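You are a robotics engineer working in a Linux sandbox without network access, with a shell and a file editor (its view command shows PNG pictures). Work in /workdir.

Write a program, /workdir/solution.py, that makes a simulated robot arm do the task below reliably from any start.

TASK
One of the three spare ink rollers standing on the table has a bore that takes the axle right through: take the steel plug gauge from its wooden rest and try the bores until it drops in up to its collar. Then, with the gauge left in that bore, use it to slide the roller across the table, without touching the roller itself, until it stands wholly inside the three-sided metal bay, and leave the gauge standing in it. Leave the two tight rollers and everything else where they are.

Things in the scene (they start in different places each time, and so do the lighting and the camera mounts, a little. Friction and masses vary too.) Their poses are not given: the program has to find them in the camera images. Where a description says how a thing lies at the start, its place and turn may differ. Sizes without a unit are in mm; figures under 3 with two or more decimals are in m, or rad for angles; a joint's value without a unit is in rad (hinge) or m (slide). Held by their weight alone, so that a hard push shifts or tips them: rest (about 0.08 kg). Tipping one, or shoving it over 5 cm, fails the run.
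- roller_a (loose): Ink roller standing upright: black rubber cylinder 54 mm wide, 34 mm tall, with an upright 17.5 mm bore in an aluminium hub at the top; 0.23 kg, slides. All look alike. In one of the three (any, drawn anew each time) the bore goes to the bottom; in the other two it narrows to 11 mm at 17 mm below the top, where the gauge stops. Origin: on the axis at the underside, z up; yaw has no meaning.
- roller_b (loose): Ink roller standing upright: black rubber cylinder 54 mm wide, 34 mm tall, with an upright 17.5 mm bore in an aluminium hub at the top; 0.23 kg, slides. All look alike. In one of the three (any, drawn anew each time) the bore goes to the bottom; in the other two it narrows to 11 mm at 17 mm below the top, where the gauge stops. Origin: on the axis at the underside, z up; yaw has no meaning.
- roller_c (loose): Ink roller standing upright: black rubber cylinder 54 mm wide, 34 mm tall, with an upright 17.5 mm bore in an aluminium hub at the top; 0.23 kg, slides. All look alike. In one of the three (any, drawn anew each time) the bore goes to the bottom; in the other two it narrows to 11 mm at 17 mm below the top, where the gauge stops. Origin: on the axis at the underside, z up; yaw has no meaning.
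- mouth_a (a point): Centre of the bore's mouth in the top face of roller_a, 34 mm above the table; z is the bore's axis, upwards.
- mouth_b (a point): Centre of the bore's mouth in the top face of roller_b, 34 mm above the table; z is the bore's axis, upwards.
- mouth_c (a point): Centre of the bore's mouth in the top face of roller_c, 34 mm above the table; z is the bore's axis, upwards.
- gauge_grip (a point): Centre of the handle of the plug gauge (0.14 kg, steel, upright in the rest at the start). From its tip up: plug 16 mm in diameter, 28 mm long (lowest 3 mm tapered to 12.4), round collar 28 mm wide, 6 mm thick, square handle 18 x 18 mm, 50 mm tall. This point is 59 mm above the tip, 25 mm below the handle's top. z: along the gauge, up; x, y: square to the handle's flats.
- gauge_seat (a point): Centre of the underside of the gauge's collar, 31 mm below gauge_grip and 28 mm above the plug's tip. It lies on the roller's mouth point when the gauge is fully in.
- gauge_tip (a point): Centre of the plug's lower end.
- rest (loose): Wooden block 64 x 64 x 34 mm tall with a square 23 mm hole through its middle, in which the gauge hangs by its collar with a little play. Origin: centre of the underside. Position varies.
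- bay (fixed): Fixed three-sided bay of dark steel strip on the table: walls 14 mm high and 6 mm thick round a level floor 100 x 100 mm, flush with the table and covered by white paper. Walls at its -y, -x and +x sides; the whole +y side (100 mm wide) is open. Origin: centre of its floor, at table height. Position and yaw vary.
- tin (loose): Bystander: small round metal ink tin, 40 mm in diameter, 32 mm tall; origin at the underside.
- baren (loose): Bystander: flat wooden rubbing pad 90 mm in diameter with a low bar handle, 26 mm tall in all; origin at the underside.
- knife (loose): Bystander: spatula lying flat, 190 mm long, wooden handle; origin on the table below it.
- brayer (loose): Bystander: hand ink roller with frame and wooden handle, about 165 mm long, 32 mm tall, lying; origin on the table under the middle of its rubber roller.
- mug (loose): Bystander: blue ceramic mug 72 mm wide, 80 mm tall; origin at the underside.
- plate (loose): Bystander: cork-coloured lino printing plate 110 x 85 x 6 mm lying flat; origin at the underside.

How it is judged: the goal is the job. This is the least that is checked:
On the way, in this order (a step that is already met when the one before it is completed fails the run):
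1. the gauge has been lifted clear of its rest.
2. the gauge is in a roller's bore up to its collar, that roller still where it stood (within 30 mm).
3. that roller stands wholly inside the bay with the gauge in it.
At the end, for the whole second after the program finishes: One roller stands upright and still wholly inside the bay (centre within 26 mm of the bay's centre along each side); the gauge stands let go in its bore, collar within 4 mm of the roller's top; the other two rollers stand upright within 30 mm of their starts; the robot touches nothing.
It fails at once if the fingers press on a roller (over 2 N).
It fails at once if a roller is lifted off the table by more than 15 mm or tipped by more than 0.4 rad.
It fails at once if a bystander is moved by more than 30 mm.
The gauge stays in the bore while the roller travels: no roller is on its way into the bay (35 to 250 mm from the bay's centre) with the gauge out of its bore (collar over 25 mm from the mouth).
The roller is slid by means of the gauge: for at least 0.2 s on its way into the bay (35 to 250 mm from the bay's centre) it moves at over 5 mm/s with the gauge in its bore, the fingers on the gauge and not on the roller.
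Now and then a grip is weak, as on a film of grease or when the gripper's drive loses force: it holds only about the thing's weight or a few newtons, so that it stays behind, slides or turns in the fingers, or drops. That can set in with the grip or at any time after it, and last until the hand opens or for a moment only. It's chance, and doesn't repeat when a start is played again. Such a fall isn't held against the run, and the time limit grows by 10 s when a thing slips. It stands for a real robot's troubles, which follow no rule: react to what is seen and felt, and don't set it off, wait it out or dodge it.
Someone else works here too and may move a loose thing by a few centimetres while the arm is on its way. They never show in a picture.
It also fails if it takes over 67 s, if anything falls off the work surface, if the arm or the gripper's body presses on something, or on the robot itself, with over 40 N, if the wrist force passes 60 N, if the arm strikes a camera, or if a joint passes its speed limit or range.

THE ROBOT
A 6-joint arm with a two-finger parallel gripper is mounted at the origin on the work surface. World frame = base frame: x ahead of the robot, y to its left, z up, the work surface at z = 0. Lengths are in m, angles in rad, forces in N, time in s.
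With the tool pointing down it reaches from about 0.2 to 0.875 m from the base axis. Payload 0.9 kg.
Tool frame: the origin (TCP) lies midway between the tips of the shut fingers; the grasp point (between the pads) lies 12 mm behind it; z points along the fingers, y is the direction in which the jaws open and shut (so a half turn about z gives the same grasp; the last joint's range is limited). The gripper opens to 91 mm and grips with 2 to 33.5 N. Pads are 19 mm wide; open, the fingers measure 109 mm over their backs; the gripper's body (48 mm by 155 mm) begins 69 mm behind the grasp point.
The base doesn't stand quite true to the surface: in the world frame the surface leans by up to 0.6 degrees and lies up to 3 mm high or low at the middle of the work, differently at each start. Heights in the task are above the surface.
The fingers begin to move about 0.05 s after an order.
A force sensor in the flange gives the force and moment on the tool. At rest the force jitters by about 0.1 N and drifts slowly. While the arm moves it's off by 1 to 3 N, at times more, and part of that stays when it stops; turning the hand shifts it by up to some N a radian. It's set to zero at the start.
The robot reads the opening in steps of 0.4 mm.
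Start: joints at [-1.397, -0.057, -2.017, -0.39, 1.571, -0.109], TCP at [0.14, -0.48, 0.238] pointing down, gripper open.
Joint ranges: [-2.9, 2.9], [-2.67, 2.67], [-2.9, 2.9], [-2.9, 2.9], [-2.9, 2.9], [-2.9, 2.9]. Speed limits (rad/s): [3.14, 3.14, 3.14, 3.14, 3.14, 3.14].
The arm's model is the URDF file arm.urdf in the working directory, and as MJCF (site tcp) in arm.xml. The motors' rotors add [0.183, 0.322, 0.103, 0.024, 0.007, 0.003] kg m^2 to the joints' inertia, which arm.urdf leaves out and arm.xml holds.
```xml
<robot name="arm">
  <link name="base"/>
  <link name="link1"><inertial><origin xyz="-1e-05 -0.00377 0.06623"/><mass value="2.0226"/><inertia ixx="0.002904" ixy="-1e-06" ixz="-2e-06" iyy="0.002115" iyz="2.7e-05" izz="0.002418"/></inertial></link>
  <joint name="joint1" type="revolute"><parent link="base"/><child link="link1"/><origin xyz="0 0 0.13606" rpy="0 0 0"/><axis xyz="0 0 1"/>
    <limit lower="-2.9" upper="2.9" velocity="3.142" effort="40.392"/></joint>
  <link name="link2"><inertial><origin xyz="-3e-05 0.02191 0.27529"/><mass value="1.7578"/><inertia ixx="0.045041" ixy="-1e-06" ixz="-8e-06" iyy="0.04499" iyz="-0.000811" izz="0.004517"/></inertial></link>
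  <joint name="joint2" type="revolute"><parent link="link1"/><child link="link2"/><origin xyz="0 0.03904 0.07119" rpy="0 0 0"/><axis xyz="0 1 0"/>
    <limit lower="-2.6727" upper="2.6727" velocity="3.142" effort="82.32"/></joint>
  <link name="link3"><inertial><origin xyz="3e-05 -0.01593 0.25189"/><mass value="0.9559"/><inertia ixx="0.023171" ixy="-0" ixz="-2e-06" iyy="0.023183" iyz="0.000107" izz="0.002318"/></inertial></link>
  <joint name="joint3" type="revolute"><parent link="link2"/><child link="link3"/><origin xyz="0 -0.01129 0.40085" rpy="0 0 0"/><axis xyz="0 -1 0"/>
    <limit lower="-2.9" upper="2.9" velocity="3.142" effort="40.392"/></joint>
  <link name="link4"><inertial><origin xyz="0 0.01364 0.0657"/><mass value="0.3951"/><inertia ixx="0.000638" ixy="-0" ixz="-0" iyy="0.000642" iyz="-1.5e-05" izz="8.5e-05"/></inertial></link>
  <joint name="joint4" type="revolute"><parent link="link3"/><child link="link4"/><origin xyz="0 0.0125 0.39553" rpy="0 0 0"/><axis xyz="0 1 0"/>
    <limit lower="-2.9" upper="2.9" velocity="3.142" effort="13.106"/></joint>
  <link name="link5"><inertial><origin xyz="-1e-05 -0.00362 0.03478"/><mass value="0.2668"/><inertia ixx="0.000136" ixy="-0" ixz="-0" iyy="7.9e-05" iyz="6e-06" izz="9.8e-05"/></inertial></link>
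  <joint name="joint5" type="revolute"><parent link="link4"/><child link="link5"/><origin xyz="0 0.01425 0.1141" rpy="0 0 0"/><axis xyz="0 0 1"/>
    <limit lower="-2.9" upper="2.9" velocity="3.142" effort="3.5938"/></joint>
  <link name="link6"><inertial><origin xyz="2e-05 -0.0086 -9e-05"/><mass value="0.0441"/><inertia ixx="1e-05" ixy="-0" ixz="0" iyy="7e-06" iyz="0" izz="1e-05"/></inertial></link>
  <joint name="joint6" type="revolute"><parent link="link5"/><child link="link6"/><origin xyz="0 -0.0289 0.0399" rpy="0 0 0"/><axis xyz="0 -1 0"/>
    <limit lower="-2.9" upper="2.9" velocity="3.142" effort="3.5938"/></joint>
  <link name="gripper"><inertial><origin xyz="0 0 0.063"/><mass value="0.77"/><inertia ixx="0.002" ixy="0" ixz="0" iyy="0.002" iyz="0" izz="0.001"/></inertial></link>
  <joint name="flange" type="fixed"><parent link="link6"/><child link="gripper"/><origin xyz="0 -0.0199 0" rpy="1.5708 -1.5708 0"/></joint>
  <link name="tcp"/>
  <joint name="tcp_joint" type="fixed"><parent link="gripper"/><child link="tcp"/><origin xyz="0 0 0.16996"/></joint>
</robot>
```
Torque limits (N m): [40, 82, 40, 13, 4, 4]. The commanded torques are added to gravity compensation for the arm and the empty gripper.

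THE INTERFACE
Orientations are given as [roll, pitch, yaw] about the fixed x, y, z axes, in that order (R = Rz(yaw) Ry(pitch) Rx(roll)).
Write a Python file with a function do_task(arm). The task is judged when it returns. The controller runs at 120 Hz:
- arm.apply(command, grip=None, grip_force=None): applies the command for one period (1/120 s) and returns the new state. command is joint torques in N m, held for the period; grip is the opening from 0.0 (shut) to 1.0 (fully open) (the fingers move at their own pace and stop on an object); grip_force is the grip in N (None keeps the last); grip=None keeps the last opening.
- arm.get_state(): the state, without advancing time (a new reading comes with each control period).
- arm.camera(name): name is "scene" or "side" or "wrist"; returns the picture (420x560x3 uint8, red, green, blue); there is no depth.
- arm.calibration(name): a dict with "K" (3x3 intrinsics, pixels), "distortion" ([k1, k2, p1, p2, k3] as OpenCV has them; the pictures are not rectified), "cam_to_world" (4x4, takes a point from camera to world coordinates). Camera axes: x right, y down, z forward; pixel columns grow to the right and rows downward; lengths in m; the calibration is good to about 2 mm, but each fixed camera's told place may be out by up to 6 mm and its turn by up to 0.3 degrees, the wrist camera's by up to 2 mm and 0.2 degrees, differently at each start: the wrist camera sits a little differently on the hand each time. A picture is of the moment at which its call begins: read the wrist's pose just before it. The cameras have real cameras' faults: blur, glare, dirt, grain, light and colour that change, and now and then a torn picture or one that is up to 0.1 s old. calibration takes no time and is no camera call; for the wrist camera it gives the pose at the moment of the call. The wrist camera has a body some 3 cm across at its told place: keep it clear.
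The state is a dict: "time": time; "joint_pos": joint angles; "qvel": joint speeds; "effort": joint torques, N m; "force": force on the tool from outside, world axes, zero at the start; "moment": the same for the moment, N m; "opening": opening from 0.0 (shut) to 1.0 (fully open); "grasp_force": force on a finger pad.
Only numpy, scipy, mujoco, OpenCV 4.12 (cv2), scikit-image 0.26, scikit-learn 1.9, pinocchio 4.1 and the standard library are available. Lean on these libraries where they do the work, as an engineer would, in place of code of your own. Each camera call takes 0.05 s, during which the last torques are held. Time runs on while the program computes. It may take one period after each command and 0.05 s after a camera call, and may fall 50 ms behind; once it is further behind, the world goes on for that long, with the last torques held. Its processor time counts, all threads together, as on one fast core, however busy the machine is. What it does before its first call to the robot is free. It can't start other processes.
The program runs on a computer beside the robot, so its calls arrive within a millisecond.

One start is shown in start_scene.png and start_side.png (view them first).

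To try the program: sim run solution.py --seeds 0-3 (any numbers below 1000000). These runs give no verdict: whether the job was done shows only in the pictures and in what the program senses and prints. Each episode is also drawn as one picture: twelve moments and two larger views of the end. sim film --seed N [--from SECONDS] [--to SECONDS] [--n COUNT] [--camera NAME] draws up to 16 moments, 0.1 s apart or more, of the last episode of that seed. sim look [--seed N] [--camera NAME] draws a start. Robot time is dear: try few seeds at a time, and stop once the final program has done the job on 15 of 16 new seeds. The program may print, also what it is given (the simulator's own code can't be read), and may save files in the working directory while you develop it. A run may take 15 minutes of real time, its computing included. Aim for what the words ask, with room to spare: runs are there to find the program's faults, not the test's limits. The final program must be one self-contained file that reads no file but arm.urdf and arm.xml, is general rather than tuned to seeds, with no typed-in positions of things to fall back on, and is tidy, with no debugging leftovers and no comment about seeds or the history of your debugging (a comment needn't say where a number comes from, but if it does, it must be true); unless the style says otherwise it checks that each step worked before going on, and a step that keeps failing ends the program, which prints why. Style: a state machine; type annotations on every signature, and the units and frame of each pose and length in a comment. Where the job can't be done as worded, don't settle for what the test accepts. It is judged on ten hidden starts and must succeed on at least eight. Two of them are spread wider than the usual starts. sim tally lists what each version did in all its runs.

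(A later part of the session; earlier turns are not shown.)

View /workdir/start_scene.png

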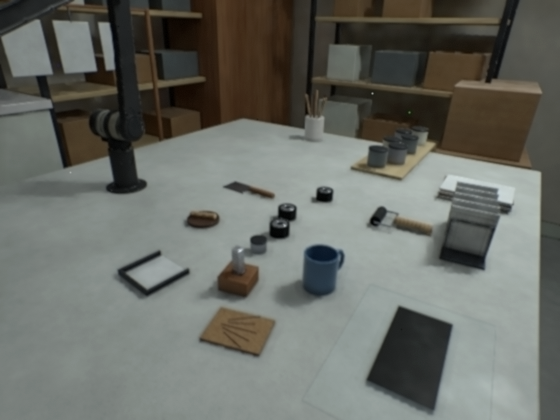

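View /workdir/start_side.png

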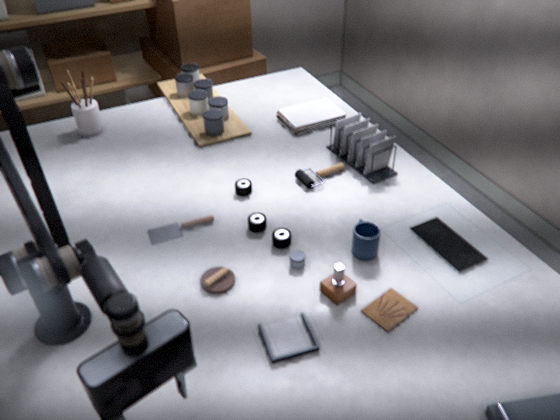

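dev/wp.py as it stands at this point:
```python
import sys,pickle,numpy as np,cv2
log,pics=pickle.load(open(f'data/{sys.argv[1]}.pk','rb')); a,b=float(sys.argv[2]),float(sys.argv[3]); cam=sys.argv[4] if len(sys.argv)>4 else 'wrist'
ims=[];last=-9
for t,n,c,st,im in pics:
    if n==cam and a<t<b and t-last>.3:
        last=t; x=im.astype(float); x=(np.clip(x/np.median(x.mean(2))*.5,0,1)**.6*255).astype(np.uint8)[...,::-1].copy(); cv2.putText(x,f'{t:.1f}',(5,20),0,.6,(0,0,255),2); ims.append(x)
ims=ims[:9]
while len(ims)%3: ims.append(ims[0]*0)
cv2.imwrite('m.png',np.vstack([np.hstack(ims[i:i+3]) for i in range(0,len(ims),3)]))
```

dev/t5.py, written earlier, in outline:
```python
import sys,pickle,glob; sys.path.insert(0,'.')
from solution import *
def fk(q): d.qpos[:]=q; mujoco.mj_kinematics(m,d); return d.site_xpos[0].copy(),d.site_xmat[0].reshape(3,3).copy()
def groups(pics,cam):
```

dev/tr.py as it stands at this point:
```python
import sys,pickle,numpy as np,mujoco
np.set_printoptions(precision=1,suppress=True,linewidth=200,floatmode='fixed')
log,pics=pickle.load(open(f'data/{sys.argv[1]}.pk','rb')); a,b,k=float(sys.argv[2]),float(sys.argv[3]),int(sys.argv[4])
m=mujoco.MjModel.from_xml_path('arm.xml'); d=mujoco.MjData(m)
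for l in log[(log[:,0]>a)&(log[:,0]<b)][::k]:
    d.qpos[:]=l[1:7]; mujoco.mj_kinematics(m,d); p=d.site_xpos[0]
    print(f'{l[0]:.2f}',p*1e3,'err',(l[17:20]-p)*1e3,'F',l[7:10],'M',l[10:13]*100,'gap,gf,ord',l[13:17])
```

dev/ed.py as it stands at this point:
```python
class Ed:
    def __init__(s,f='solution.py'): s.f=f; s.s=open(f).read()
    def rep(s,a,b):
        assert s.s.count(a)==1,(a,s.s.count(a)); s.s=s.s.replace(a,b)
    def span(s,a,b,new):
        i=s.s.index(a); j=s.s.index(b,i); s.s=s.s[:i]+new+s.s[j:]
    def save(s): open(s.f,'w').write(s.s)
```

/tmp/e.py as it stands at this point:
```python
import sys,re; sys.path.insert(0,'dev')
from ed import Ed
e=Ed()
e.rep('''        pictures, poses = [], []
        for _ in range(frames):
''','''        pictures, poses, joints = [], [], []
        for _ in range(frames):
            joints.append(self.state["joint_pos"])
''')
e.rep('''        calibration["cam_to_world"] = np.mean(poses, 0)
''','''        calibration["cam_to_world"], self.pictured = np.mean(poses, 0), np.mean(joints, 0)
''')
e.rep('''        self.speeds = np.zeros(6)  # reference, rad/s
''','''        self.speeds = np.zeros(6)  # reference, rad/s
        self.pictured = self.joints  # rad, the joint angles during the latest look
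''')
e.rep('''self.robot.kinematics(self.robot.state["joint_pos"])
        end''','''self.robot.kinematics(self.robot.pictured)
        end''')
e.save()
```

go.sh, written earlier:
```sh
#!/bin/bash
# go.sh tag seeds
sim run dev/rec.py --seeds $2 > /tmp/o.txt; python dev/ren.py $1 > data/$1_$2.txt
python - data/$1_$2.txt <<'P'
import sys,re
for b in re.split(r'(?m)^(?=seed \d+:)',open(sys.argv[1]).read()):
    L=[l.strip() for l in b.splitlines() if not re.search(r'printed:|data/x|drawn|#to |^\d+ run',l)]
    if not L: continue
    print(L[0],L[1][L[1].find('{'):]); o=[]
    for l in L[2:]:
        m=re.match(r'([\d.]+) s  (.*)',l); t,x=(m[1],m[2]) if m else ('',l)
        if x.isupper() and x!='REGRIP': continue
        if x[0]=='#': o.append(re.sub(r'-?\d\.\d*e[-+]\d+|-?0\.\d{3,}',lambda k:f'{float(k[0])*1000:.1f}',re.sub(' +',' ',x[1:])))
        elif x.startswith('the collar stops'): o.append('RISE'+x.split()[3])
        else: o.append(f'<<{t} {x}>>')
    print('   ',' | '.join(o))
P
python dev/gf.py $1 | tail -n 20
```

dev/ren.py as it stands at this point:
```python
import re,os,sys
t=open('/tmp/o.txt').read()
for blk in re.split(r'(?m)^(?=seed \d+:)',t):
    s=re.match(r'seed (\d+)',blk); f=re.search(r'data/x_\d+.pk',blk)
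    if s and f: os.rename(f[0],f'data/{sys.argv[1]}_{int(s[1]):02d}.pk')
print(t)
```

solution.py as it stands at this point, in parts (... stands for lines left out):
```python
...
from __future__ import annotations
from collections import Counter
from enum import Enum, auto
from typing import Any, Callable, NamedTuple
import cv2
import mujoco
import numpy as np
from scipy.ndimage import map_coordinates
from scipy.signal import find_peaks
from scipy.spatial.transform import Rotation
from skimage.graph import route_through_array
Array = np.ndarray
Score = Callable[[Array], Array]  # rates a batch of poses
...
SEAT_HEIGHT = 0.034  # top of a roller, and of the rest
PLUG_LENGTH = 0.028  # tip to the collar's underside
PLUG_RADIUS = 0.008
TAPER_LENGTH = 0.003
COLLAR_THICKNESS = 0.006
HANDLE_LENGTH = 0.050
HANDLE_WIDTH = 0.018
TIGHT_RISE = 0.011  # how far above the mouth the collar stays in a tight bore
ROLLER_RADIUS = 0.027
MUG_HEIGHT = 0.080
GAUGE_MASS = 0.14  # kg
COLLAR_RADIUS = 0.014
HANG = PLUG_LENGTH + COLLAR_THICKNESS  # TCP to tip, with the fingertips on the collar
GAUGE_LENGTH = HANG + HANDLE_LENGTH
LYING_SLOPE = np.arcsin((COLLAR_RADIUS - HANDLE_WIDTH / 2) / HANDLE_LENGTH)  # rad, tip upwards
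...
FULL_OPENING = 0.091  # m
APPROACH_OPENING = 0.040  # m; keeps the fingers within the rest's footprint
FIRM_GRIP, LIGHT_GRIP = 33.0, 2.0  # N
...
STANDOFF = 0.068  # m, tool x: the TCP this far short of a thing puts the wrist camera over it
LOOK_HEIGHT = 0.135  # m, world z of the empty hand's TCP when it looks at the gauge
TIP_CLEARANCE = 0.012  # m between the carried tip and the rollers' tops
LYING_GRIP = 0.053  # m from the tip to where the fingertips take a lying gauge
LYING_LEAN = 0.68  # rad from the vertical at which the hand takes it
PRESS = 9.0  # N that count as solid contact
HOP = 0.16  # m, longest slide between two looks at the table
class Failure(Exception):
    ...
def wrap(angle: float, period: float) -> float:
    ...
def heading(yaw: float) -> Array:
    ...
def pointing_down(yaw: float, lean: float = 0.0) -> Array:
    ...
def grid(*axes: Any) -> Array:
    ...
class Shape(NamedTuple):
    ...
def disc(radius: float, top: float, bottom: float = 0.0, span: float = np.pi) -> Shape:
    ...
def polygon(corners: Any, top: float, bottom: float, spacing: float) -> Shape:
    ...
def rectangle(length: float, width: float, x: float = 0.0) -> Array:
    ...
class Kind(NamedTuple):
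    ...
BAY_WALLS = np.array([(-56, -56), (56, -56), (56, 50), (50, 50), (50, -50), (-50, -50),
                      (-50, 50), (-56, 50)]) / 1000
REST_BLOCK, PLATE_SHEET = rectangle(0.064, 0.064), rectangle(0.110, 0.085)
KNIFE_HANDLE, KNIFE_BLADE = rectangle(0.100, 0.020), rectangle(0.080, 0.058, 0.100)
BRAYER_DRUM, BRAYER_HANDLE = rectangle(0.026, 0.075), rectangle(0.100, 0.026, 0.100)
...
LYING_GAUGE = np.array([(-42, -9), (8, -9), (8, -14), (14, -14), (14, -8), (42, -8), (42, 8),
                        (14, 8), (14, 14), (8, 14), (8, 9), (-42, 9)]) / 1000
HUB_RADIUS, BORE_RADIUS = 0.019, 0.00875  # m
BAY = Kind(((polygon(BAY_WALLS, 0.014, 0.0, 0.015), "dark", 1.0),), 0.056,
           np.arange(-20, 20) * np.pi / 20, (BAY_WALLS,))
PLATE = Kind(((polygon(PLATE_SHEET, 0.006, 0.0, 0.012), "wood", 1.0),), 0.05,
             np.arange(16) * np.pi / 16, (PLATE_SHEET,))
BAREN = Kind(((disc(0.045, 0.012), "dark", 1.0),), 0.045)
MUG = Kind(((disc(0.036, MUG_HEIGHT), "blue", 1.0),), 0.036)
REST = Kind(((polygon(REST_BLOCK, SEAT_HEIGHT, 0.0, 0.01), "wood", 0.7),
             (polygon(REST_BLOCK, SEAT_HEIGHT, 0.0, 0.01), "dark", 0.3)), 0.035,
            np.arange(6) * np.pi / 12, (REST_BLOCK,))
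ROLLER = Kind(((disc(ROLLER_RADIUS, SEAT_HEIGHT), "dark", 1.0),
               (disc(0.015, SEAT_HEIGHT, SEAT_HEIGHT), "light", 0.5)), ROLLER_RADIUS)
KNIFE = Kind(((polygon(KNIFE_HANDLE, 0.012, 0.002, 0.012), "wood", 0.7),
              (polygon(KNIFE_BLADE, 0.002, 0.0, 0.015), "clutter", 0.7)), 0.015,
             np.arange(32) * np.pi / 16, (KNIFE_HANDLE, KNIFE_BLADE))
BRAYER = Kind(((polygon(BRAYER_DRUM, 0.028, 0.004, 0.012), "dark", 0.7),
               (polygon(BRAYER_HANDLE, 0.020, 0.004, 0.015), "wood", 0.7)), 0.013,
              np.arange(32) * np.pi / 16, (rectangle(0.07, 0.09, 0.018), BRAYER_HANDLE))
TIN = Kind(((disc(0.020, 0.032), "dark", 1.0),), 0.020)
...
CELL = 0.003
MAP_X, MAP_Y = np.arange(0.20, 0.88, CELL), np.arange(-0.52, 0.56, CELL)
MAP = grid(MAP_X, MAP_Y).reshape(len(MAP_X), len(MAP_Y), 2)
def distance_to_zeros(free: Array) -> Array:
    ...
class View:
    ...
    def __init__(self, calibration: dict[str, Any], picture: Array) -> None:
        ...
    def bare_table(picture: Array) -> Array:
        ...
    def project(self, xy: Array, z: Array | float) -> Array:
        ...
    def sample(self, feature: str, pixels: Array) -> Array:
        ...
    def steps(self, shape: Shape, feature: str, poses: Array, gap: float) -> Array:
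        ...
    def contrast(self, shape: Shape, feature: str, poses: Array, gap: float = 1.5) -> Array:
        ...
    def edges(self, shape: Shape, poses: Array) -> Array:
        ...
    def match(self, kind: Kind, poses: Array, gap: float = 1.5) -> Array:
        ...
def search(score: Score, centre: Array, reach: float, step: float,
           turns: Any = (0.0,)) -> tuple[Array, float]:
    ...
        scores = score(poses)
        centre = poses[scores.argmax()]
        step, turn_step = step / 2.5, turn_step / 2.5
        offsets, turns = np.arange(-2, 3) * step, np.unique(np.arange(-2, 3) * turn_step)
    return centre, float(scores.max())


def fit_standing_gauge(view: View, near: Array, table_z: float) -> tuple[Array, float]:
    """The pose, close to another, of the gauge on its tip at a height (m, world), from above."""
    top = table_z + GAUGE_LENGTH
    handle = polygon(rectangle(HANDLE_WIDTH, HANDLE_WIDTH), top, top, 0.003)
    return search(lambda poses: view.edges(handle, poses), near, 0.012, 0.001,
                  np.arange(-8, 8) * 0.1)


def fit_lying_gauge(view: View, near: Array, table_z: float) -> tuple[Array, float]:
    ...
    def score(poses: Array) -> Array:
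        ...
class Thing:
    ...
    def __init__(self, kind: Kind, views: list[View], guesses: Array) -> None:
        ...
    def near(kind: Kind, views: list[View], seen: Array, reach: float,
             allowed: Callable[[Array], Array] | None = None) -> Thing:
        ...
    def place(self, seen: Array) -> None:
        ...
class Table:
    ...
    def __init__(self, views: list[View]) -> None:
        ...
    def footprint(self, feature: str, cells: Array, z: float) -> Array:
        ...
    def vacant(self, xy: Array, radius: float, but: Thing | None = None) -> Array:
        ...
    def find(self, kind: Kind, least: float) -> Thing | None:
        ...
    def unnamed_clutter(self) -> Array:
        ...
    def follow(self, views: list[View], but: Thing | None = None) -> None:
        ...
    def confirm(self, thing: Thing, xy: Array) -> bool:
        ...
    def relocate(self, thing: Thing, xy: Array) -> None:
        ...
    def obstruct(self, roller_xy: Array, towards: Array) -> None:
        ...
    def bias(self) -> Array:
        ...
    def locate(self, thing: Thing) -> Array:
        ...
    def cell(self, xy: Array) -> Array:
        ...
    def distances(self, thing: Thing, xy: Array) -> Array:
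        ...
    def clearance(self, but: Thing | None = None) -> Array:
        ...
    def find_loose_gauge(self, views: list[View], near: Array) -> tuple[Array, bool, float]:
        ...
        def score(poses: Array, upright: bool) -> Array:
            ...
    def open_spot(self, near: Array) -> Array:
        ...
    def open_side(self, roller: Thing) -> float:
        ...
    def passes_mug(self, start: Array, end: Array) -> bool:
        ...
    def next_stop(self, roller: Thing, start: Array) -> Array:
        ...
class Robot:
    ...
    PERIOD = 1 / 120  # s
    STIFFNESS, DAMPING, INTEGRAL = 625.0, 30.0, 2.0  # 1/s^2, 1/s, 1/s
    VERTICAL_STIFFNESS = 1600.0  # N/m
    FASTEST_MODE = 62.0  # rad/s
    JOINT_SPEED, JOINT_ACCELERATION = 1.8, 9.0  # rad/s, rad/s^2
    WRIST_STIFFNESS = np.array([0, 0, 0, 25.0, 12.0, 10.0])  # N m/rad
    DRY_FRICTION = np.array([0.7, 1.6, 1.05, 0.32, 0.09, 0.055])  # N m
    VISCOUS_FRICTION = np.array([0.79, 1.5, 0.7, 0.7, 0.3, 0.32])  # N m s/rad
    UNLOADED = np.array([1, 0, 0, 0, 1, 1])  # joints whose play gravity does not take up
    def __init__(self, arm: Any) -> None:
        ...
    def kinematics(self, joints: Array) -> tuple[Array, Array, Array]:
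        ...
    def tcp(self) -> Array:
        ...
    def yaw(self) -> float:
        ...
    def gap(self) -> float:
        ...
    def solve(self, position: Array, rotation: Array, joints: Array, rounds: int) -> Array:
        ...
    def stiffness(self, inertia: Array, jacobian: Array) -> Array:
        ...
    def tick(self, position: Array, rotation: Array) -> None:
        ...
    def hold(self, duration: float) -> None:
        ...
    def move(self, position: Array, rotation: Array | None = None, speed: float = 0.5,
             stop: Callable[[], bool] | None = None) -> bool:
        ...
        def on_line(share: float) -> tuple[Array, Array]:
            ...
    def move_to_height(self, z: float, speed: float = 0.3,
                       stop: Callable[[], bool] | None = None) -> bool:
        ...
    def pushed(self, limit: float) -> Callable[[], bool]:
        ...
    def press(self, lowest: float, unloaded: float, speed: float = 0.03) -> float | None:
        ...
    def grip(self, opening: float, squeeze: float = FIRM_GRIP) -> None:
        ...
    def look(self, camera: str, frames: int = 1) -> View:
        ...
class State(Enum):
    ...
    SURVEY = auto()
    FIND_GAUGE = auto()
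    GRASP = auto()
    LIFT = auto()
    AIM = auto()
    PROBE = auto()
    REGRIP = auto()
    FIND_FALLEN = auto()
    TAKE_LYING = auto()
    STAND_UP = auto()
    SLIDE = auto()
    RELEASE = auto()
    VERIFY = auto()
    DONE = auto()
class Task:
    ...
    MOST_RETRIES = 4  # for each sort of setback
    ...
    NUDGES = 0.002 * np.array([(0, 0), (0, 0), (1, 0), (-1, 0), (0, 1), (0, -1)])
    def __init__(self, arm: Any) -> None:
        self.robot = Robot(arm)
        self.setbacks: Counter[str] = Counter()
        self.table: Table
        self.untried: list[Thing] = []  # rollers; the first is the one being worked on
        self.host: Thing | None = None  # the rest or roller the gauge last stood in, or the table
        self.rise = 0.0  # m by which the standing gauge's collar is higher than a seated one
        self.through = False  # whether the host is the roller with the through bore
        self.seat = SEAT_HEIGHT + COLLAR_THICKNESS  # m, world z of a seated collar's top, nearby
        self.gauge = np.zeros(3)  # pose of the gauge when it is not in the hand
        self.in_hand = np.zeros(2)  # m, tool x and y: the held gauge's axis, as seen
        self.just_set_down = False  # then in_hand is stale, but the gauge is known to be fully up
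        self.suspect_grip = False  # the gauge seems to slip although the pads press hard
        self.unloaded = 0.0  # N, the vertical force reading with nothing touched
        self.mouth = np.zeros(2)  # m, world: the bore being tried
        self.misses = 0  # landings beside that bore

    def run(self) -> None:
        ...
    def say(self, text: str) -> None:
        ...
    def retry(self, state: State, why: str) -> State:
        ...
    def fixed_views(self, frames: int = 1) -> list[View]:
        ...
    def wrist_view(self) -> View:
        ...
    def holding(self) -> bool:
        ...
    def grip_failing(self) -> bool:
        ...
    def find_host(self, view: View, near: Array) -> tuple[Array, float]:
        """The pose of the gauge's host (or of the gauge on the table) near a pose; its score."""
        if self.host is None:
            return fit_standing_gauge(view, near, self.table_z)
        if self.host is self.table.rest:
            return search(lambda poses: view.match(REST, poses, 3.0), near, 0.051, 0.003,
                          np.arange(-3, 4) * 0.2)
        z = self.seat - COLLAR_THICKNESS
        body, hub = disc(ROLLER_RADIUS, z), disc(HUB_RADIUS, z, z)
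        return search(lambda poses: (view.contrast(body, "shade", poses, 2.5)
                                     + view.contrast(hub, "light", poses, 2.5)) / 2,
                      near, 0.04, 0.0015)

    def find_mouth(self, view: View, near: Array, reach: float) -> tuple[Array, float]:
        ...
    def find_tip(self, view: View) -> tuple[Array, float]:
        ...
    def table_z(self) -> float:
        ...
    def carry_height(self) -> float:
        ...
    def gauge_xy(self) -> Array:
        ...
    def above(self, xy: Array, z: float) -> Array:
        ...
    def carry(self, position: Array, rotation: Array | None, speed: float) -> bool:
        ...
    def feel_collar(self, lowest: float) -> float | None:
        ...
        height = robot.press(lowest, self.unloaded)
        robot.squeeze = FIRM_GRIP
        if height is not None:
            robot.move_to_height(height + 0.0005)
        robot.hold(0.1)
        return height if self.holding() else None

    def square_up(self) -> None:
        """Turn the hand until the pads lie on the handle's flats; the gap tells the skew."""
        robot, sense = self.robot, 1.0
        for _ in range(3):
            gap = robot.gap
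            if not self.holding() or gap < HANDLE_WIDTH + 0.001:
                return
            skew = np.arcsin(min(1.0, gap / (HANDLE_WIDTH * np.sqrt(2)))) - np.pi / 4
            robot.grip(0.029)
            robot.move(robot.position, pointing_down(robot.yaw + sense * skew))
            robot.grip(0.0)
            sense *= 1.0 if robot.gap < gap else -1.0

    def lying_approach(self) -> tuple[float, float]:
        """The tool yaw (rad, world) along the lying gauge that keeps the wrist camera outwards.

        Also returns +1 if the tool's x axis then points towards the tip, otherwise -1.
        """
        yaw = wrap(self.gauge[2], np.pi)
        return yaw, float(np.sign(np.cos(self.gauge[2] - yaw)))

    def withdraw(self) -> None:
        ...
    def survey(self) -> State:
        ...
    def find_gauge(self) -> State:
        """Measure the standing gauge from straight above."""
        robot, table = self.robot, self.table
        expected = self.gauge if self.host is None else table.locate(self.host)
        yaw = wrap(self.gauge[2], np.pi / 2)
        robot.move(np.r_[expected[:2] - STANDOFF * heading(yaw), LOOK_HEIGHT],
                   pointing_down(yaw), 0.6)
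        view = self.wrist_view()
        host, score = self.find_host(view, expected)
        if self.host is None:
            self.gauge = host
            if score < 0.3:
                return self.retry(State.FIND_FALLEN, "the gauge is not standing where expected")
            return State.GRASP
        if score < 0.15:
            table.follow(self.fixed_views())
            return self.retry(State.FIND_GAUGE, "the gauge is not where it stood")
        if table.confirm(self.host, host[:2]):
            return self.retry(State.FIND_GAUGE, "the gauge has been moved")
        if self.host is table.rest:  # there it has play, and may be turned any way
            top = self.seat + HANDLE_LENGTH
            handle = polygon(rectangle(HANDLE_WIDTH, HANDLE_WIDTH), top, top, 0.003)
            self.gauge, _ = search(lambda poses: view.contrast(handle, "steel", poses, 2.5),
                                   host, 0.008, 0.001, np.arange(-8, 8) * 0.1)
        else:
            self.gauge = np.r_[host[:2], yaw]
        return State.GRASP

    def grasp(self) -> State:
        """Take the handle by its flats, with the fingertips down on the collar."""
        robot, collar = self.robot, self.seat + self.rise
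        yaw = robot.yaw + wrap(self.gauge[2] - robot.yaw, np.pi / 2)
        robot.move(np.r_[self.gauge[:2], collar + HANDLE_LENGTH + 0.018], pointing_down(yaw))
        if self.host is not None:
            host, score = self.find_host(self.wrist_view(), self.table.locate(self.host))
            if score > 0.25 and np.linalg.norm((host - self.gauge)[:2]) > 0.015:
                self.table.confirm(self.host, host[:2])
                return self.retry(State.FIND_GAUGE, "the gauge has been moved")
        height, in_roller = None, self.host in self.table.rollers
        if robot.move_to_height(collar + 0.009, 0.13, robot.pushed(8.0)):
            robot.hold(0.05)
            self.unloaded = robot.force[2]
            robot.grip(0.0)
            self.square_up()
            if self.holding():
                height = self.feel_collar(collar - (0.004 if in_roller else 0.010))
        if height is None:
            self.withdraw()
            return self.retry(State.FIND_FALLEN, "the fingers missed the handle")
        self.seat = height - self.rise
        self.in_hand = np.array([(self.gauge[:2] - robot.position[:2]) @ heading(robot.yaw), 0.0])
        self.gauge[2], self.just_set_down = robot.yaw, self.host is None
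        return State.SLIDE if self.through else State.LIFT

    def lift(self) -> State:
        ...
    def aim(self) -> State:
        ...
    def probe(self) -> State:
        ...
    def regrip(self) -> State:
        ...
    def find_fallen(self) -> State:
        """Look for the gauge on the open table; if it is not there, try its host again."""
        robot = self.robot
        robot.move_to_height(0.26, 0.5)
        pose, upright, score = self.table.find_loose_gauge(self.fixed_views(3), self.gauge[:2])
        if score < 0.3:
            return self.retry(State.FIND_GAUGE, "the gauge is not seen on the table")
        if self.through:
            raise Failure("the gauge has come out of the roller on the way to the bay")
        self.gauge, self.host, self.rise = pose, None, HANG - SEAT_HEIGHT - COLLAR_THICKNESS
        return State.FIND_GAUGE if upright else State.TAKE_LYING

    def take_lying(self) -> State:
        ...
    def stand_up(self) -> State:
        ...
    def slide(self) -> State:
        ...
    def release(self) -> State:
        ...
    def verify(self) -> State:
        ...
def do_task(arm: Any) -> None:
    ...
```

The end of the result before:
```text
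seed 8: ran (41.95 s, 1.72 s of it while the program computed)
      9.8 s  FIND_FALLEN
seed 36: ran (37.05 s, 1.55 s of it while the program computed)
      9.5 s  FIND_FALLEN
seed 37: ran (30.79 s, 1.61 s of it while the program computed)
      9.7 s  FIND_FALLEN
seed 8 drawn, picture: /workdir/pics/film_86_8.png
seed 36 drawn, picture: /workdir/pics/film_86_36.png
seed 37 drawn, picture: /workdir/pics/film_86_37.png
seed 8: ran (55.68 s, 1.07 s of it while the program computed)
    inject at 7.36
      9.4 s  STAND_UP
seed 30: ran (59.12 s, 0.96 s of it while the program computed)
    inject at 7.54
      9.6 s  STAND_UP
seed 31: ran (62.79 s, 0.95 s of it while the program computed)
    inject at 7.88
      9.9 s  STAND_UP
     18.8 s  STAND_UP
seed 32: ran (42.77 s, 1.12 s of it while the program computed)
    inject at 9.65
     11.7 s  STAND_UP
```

```bash
cd /workdir && cat > dev/hook.py <<'E'
st={'t0':None,'p':None}; ap=r.apply
def apply(tau,g=None,f=None):
    p=t.robot.position; now=t.robot.state['time']
    if st['t0'] is None and t.robot.payload and hasattr(t,'table') and np.linalg.norm((p-st['p'])[:2])*120>.2 and np.linalg.norm(p[:2]-t.gauge[:2])>.05: st['t0']=now; print('inject at',round(now,2))
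    st['p']=p.copy()
    if st['t0'] and now-st['t0']<.3: g=.4
    return ap(tau,g,f)
r.apply=apply
E
dev/go.sh j 30,36,37; rm dev/hook.py;  grep -E "^seed.*ran|FALLEN|LYING|STAND" data/j_30,36,37.txt
```

```text
seed 30: ran (62.03 s, 1.34 s of it while the program computed) {'wrist_N': 9.42, 'joint_speed': 0.57}
    << inject at 7.87>> | <<8.0 the grip failed on the way>> | <<8.0 REGRIP>> | <<8.9 the gauge has left the hand>> | <<27.8 the grip failed on the way>> | <<27.8 REGRIP>> | RISE11 | RISE10 | RISE0 | <<60.7 done: the roller stands in the bay with the gauge in it>>
seed 36: ran (32.05 s, 1.73 s of it while the program computed) {'wrist_N': 8.59, 'joint_speed': 0.57}
    << inject at 7.98>> | <<8.2 the grip failed on the way>> | <<8.2 REGRIP>> | <<9.0 the gauge has left the hand>> | RISE-5 | <<25.0 the collar is not felt under the fingertips>> | <<25.0 REGRIP>> | <<26.4 the gauge has left the hand>> | <<28.6 the gauge is not where it stood>> | <<29.1 the gauge is not where it stood>> | <<29.6 the gauge is not where it stood>> | <<30.2 the gauge is not where it stood>> | <<30.8 STOPPED the gauge is not where it stood, again and again>>
seed 37: ran (14.39 s, 1.89 s of it while the program computed) {'wrist_N': 9.78, 'joint_speed': 0.41}
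    <<6.9 the grip is weak>> | <<6.9 REGRIP>> | << inject at 9.84>> | <<10.0 the grip failed on the way>> | <<10.0 REGRIP>> | <<10.9 the gauge has left the hand>> | <<13.0 STOPPED the gauge has fallen too close to a roller or the mug>>
j_30 6.48:37N/17.9 27.56:21N/17.9 28.18:34N/17.9 28.20:17N/17.9 28.23:23N/17.9 28.48:20N/17.9 29.71:36N/17.9
j_36 6.62:38N/17.9 17.02:33N/25.7
j_37 6.79:2N/17.9 8.50:37N/17.9
seed 30: ran (62.03 s, 1.34 s of it while the program computed)
      8.9 s  FIND_FALLEN
      9.9 s  TAKE_LYING
     14.4 s  STAND_UP
seed 36: ran (32.05 s, 1.73 s of it while the program computed)
      9.0 s  FIND_FALLEN
seed 37: ran (14.39 s, 1.89 s of it while the program computed)
     10.9 s  FIND_FALLEN
     11.9 s  TAKE_LYING
```

```bash
cd /workdir && awk '/^seed 36: ran/,/^seed 37: ran/' data/j_30,36,37.txt; python dev/wp.py j_36 9 29; ls -t pics | head -3
```

View /workdir/m.png

```text
seed 36: ran (32.05 s, 1.73 s of it while the program computed)
  peaks (forces smoothed over 0.04 s; joint_speed as a share of its limit): {'wrist_N': 8.59, 'joint_speed': 0.57}
  printed:
      0.0 s  SURVEY
      0.4 s  FIND_GAUGE
      3.8 s  GRASP
      6.7 s  LIFT
      7.5 s  AIM
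    inject at 7.98
      8.2 s  the grip failed on the way
      8.2 s  REGRIP
      9.0 s  the gauge has left the hand
      9.0 s  FIND_FALLEN
     10.0 s  FIND_GAUGE
     11.0 s  GRASP
     17.1 s  LIFT
     17.9 s  AIM
     19.1 s  PROBE
     21.8 s  the collar stops -5 mm above the mouth
     21.8 s  SLIDE
     25.0 s  the collar is not felt under the fingertips
     25.0 s  REGRIP
     26.4 s  the gauge has left the hand
     26.4 s  FIND_GAUGE
     28.6 s  the gauge is not where it stood
     28.6 s  FIND_GAUGE
     29.1 s  the gauge is not where it stood
     29.1 s  FIND_GAUGE
     29.6 s  the gauge is not where it stood
     29.6 s  FIND_GAUGE
     30.2 s  the gauge is not where it stood
     30.2 s  FIND_GAUGE
     30.8 s  STOPPED the gauge is not where it stood, again and again
    data/x_21688.pk
seed 37: ran (14.39 s, 1.89 s of it while the program computed)
film_89_37.png
film_89_36.png
film_89_30.png
```

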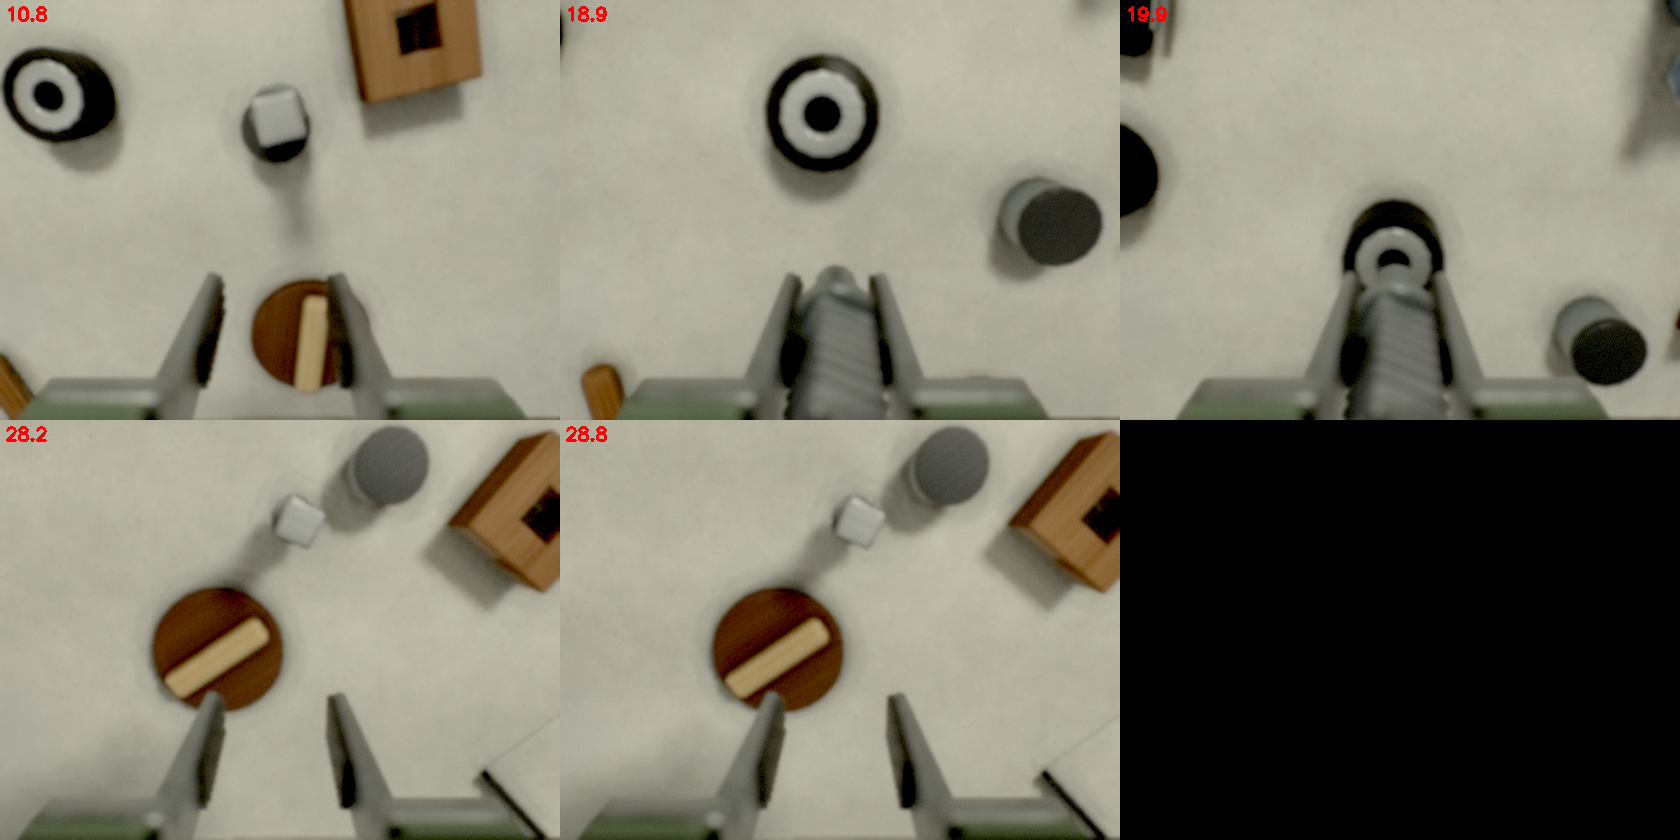

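```bash
cd /workdir && cat > dev/t14.py <<'E'
import sys,re; sys.path.insert(0,'dev')
from t5 import *
for tag,txt in (('f','f_8,30,31,32'),('i','i_8,36,37'),('j','j_30,36,37'),('e','e_8,21,30,31')):
  for b in re.split(r'(?m)^(?=seed \d+:)',open(f'data/{txt}.txt').read())[1:]:
    s=int(b.split()[1][:-1]); ts=[float(x) for x in re.findall(r'([\d.]+) s  GRASP',b)][1:]
    log,pics=pickle.load(open(f'data/{tag}_{s:02d}.pk','rb')); W=groups(pics,'wrist')
    for t in ts+([28.6] if (tag,s)==('j',36) else []):
        g=[g for g in W if g[0][0]<t][-1]; p,R=fk(g[1][3]['joint_pos']); v=view(g); near=np.r_[p[:2]+STANDOFF*R[:2,0],np.arctan2(R[1,0],R[0,0])]
        print(tag,s,t,[ (round(fit_standing_gauge(v,near,h)[1],2)) for h in (-.011,0,.011,.022,.033,.044)])
E
python dev/t14.py; python dev/tr.py j_36 12.5 17.2 25
```

```text
f 8 21.9 [0.5, 0.52, 0.48, 0.47, 0.42, 0.36]
f 30 24.0 [0.52, 0.51, 0.46, 0.48, 0.4, 0.35]
f 31 32.7 [0.62, 0.61, 0.61, 0.65, 0.6, 0.54]
f 32 25.0 [0.64, 0.61, 0.58, 0.53, 0.48, 0.48]
i 8 11.7 [0.49, 0.5, 0.48, 0.42, 0.41, 0.41]
i 36 11.4 [0.52, 0.51, 0.47, 0.44, 0.4, 0.35]
i 37 11.7 [0.55, 0.53, 0.5, 0.5, 0.44, 0.41]
j 30 23.7 [0.52, 0.51, 0.48, 0.48, 0.41, 0.34]
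j 36 11.0 [0.51, 0.55, 0.58, 0.64, 0.68, 0.64]
j 36 28.6 [0.5, 0.54, 0.49, 0.43, 0.41, 0.4]
e 21 21.3 [0.74, 0.72, 0.69, 0.61, 0.57, 0.53]
12.51 [564.5 -51.1  44.8] err [ 0.1  0.3 -0.3] F [ 0.8  1.2 -0.2] M [ 1.7  0.1 -1.7] gap,gf,ord [28.7  0.2  0.0 33.0]
12.72 [564.5 -50.9  44.9] err [ 0.0  0.1 -0.3] F [ 0.9  1.5 -0.0] M [ 1.3  0.7 -0.8] gap,gf,ord [28.3  0.0 29.0 33.0]
12.93 [564.5 -51.0  44.8] err [ 0.1  0.2 -0.3] F [ 0.9  1.8 -0.2] M [ 1.5 -1.1 -7.8] gap,gf,ord [29.0  0.0 29.0 33.0]
13.13 [564.5 -50.8  44.8] err [ 0.1  0.0 -0.3] F [ 0.2  1.5 -0.5] M [ 0.9  0.5 -2.4] gap,gf,ord [29.0  0.0 29.0 33.0]
13.34 [564.5 -50.8  44.8] err [ 0.1  0.0 -0.3] F [ 1.4  2.2 -0.2] M [-0.9 -0.2 -0.7] gap,gf,ord [29.0  0.1 29.0 33.0]
13.55 [564.5 -50.9  44.9] err [ 0.1  0.1 -0.3] F [1.1 1.6 0.0] M [-0.6 -0.0 -1.4] gap,gf,ord [29.0  0.1 29.0 33.0]
13.76 [564.5 -50.8  44.9] err [ 0.1  0.0 -0.3] F [0.8 2.3 0.1] M [-2.1 -6.8 -2.2] gap,gf,ord [26.8 30.5  0.0 33.0]
13.97 [564.5 -50.8  44.8] err [ 0.0 -0.0 -0.3] F [ 0.0  2.3 -0.2] M [ 2.2  1.5 -2.7] gap,gf,ord [27.9  0.0 29.0 33.0]
14.18 [564.6 -50.7  44.9] err [ 0.0 -0.1 -0.3] F [ 0.7  2.3 -0.3] M [ 1.6 -0.1 -1.3] gap,gf,ord [29.0  0.0 29.0 33.0]
14.38 [564.6 -50.7  44.8] err [ 0.0 -0.1 -0.3] F [ 0.5  1.9 -0.5] M [ 2.7 -0.4 -1.2] gap,gf,ord [29.0  0.0 29.0 33.0]
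14.59 [564.7 -49.6  44.8] err [-0.2 -1.2 -0.3] F [2.0 1.3 0.0] M [ 1.3  1.8 -0.3] gap,gf,ord [29.0  0.0 29.0 33.0]
14.80 [564.8 -49.0  44.8] err [-0.2 -1.8 -0.3] F [1.4 1.2 0.0] M [ 1.9  0.4 -2.4] gap,gf,ord [29.0  0.0 29.0 33.0]
15.01 [564.8 -48.8  44.8] err [-0.2 -2.0 -0.3] F [ 1.3  2.0 -0.4] M [12.9 -1.6 -0.8] gap,gf,ord [28.3  0.2  0.0 33.0]
15.22 [564.8 -48.9  44.9] err [-0.2 -1.9 -0.3] F [1.4 1.7 0.2] M [ 6.2 -1.8 -1.3] gap,gf,ord [27.5  3.5 29.0 33.0]
15.43 [564.6 -49.6  44.8] err [-0.0 -1.2 -0.3] F [ 1.1  1.6 -0.2] M [ 6.4  0.5 -1.8] gap,gf,ord [29.0  0.1 29.0 33.0]
15.63 [564.5 -50.2  44.8] err [ 0.1 -0.6 -0.2] F [-0.1  1.2  0.1] M [ 2.9  0.2 -1.8] gap,gf,ord [29.0  0.0 29.0 33.0]
15.84 [564.4 -51.2  44.8] err [ 0.2  0.4 -0.2] F [-0.1  3.1  0.9] M [ 1.0 -0.2 -1.0] gap,gf,ord [29.0  0.0 29.0 33.0]
16.05 [564.2 -52.7  44.8] err [ 0.4  1.9 -0.2] F [ 0.8  2.3 -0.4] M [ 1.8 -0.4 -1.7] gap,gf,ord [29.0  0.0 29.0 33.0]
16.26 [564.1 -52.9  44.8] err [ 0.4  2.1 -0.2] F [ 0.5  2.6 -0.4] M [ 2.4 -0.7 -1.9] gap,gf,ord [29.0  0.0  0.0 33.0]
16.47 [564.1 -52.6  44.6] err [ 0.5  1.8 -0.0] F [ 0.4  2.0 -0.6] M [-0.4 -2.2 -2.4] gap,gf,ord [27.5  2.0  0.0  2.0]
16.68 [564.7 -52.2  40.6] err [-0.1  1.4  0.3] F [1.0 2.1 3.7] M [-9.8 -2.0 -2.6] gap,gf,ord [26.8  2.1  0.0  2.0]
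16.88 [565.3 -52.0  37.0] err [-0.7  1.2 -1.2] F [-0.4  1.7  8.7] M [-5.4 15.6 -1.6] gap,gf,ord [26.8  2.0  0.0  2.0]
17.09 [564.0 -51.4  37.2] err [0.6 0.6 0.3] F [0.2 1.9 1.1] M [-2.7  4.3 -3.1] gap,gf,ord [25.7 33.0  0.0 33.0]
```

```bash
cd /workdir && cat > /tmp/e.py <<'E'
import sys,re; sys.path.insert(0,'dev')
from ed import Ed
e=Ed()
e.rep('''def fit_standing_gauge(view: View, near: Array, table_z: float)''','''def fit_standing_gauge(view: View, near: Array, tip_z: float)''')
e.rep("    top = table_z + GAUGE_LENGTH\n","    top = tip_z + GAUGE_LENGTH\n")
e.rep('''        """The pose of the gauge's host (or of the gauge on the table) near a pose; its score."""
        if self.host is None:
            return fit_standing_gauge(view, near, self.table_z)
''','''        """The pose of the gauge's host, close to another pose, and its score."""
''')
e.rep('''        host, score = self.find_host(view, expected)
        if self.host is None:
            self.gauge = host
            if score < 0.3:
                return self.retry(State.FIND_FALLEN, "the gauge is not standing where expected")
            return State.GRASP
''','''        if self.host is None:  # it stands on the table, or on the tin, the rest or a roller
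            low = fit_standing_gauge(view, expected, self.table_z)
            high = fit_standing_gauge(view, expected, self.table_z + SEAT_HEIGHT)
            raised = high[1] > low[1] + 0.05
            self.gauge, score = high if raised else low
            self.rise = PLUG_LENGTH if raised else PLUG_LENGTH - SEAT_HEIGHT
            if score < 0.3:
                return self.retry(State.FIND_FALLEN, "the gauge is not standing where expected")
            return State.GRASP
        host, score = self.find_host(view, expected)
''')
e.rep("self.gauge, self.host, self.rise = pose, None, HANG - SEAT_HEIGHT - COLLAR_THICKNESS","self.gauge, self.host = pose, None")
e.rep('''            self.square_up()
            if self.holding():
''','''            if self.square_up():
''')
e.rep('''        self.seat = height - self.rise
        self.in_hand''','''        if self.host is not None:
            self.seat = height - self.rise
        self.in_hand''')
e.span('''    def square_up(self)''','''    def lying_approach''','''    def square_up(self) -> bool:
        """Turn the hand until the pads lie on the handle's flats; tells whether they now do."""
        robot, sense = self.robot, 1.0
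        for _ in range(3):
            gap = robot.gap
            if not self.holding() or gap < HANDLE_WIDTH + 0.001:
                break
            skew = np.arcsin(min(1.0, gap / (HANDLE_WIDTH * np.sqrt(2)))) - np.pi / 4
            robot.grip(0.029)
            robot.move(robot.position, pointing_down(robot.yaw + sense * skew))
            robot.grip(0.0)
            sense *= 1.0 if robot.gap < gap else -1.0
        return self.holding() and robot.gap < HANDLE_WIDTH + 0.002

''')
e.rep("# the rest or roller the gauge last stood in, or the table","# the rest or roller the gauge last stood in, if any")
e.save()
E
python /tmp/e.py; awk 'length>100' solution.py
cat > dev/hook.py <<'E'
st={'t0':None,'p':None}; ap=r.apply
def apply(tau,g=None,f=None):
    p=t.robot.position; now=t.robot.state['time']
    if st['t0'] is None and t.robot.payload and hasattr(t,'table') and np.linalg.norm((p-st['p'])[:2])*120>.2 and np.linalg.norm(p[:2]-t.gauge[:2])>.05: st['t0']=now; print('inject at',round(now,2))
    st['p']=p.copy()
    if st['t0'] and now-st['t0']<.3: g=.4
    return ap(tau,g,f)
r.apply=apply
E
dev/go.sh k 36,38; rm dev/hook.py;  grep -E "^seed.*ran|FALLEN|LYING|STAND" data/k_36,38.txt
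```

```text
seed 36: ran (36.95 s, 1.44 s of it while the program computed) {'wrist_N': 9.07, 'joint_speed': 0.57}
    << inject at 7.64>> | <<7.8 the grip failed on the way>> | <<7.8 REGRIP>> | <<8.7 the gauge has left the hand>> | RISE10 | RISE-0 | <<35.6 done: the roller stands in the bay with the gauge in it>>
seed 38: ran (43.27 s, 1.38 s of it while the program computed) {'wrist_N': 29.23, 'joint_speed': 0.57}
    << inject at 7.59>> | <<7.8 the grip failed on the way>> | <<7.8 REGRIP>> | <<8.6 the gauge has left the hand>> | RISE-2 | <<42.0 done: the roller stands in the bay with the gauge in it>>
k_36 6.28:38N/17.9
k_38 6.18:38N/17.9
seed 36: ran (36.95 s, 1.44 s of it while the program computed)
      8.7 s  FIND_FALLEN
seed 38: ran (43.27 s, 1.38 s of it while the program computed)
      8.6 s  FIND_FALLEN
      9.6 s  TAKE_LYING
     14.4 s  STAND_UP
```

```bash
cd /workdir && python - <<'E'
import pickle,numpy as np
log,_=pickle.load(open('data/k_38.pk','rb')); F=np.linalg.norm(log[:,7:10],axis=1); i=F.argmax(); print(log[i,0],log[i,7:10], log[F>14,0].round(2))
log,_=pickle.load(open('data/k_36.pk','rb')); m=(log[:,0]>10)&(log[:,0]<15); print(log[m,-1].min())
E
ls -t pics | head -2
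```

```text
13.8917 [-10.33457491   7.36627861  31.19361937] [12.63 12.65 12.66 12.67 12.68 12.68 12.69 12.7  12.71 12.72 12.72 12.73
 12.74 12.75 12.76 12.77 12.78 12.78 12.79 12.8  12.81 12.82 13.65 13.66
 13.67 13.68 13.68 13.69 13.7  13.71 13.72 13.72 13.73 13.74 13.75 13.76
 13.77 13.78 13.78 13.79 13.8  13.81 13.82 13.82 13.83 13.84 13.85 13.86
 13.87 13.88 13.88 13.89 13.9  13.91 13.92 13.92 13.93 13.94 13.95 13.96
 13.97 13.98 13.98 13.99 29.98]
0.06524147449289476
film_91_38.png
film_91_36.png
```

```bash
cd /workdir && python dev/tr.py k_38 12.2 14.6 12; sim film --seed 38 --from 11 --to 22 --n 12 --camera side
```

View /workdir/pics/film_91_38.png

```text
12.21 [ 489.2 -118.1   53.3] err [-0.3  0.2 -0.0] F [-0.7  0.7 -0.5] M [26.8 31.4 -0.9] gap,gf,ord [32.0  0.0 32.0 33.0]
12.31 [ 489.9 -117.8   52.5] err [-0.2 -0.1 -0.1] F [-0.3  1.2 -0.3] M [26.8 30.8  0.3] gap,gf,ord [32.0  0.0 32.0 33.0]
12.41 [ 489.8 -117.9   52.3] err [-0.0  0.1 -0.1] F [-0.2  0.8  0.0] M [26.5 31.0  0.5] gap,gf,ord [32.0  0.0 32.0 33.0]
12.51 [ 489.7 -118.2   47.3] err [0.1 0.3 0.7] F [-0.2 -0.1  1.1] M [23.0 26.2  0.1] gap,gf,ord [32.0  0.0 32.0 33.0]
12.61 [ 490.8 -118.9   36.9] err [-1.1  1.1 -2.3] F [-2.3  1.3  7.4] M [ -3.9 -30.7   0.3] gap,gf,ord [32.0  3.7 32.0 33.0]
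12.71 [ 492.8 -120.2   35.9] err [-3.1  2.3 -9.4] F [-3.3  1.0 17.6] M [ -65.3 -117.8  -13.3] gap,gf,ord [32.0  9.1 32.0 33.0]
12.81 [ 492.5 -120.1   35.6] err [-2.7  2.3 -9.4] F [-2.0  0.1 20.7] M [ -88.3 -165.0  -12.1] gap,gf,ord [32.0 10.3 32.0 33.0]
12.91 [ 488.0 -115.1   18.6] err [ 1.7 -2.7  5.3] F [-0.5 -0.6 -0.6] M [27.8 37.9 -1.5] gap,gf,ord [32.0  0.1 32.0 33.0]
13.01 [ 489.5 -116.1   17.4] err [ 0.3 -1.7  3.5] F [-0.8 -0.2 -0.6] M [26.2 29.8  0.4] gap,gf,ord [32.0  0.0 32.0 33.0]
13.11 [ 489.6 -117.1   15.4] err [ 0.2 -0.8  2.5] F [0.2 1.4 0.2] M [25.8 29.0 -0.3] gap,gf,ord [32.0  0.0 32.0 33.0]
13.21 [ 489.6 -117.1   12.7] err [ 0.2 -0.8  2.2] F [0.3 0.3 0.2] M [23.7 29.8 -1.2] gap,gf,ord [32.0  0.0 32.0 33.0]
13.31 [ 489.6 -117.1   10.0] err [ 0.1 -0.7  1.9] F [-0.4  0.2  0.3] M [25.4 28.8  0.9] gap,gf,ord [32.0  0.0 32.0 33.0]
13.41 [ 489.7 -117.3    7.3] err [ 0.1 -0.6  1.5] F [0.1 0.3 0.7] M [25.7 29.6 -1.4] gap,gf,ord [32.0  0.0 32.0 33.0]
13.51 [ 489.8 -117.4    6.0] err [ 0.0 -0.5 -0.1] F [-2.0  1.8  4.3] M [ 9.5 14.7 -3.7] gap,gf,ord [32.0  2.0 32.0 33.0]
13.61 [ 489.8 -117.4    5.8] err [-0.0 -0.4 -2.9] F [-3.7  3.1  9.2] M [-1.5 -6.9  1.5] gap,gf,ord [32.0  4.6 32.0 33.0]
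13.71 [ 489.8 -117.5    5.6] err [-0.0 -0.4 -5.7] F [-4.8  4.8 17.3] M [-38.8 -50.1   1.4] gap,gf,ord [32.0  8.7 32.0 33.0]
13.81 [ 489.8 -117.5    5.4] err [-0.0 -0.4 -8.5] F [-7.4  6.0 25.1] M [-78.9 -87.8  -4.4] gap,gf,ord [32.0 12.9 32.0 33.0]
13.91 [ 489.8 -117.4    5.4] err [ 0.0 -0.4 -9.9] F [-8.0  5.9 27.3] M [ -94.6 -110.8   -3.5] gap,gf,ord [32.0 13.5 32.0 33.0]
14.01 [ 489.6 -117.3    5.6] err [ 0.1 -0.5 -4.7] F [ 0.8  0.9 11.6] M [-56.1 -95.6   9.0] gap,gf,ord [32.0  5.9 32.0 33.0]
14.11 [ 489.7 -117.4    5.8] err [ 0.1 -0.5  1.0] F [0.6 1.1 7.4] M [-17.7 -51.6   9.2] gap,gf,ord [32.0  3.7 32.0 33.0]
14.21 [ 489.8 -117.2    5.8] err [-0.0 -0.6  1.0] F [-0.1  1.0  5.6] M [ -9.4 -24.9   3.8] gap,gf,ord [29.8  2.9  0.0 33.0]
14.31 [ 489.7 -117.2    5.9] err [ 0.1 -0.6  0.9] F [0.3 1.2 5.1] M [ -8.2 -20.3   1.7] gap,gf,ord [17.9 33.8  0.0 33.0]
14.41 [ 489.6 -117.2    5.9] err [ 0.1 -0.6  1.0] F [0.6 0.3 3.9] M [ -8.4 -22.4   4.1] gap,gf,ord [17.9 33.5  0.0 33.0]
14.51 [ 488.0 -117.3    6.3] err [ 1.8 -0.5  3.5] F [-0.5 -0.2 -2.9] M [33.6 48.8 -6.4] gap,gf,ord [17.9 33.0  0.0 33.0]
picture: /workdir/pics/part_4_38.png
```

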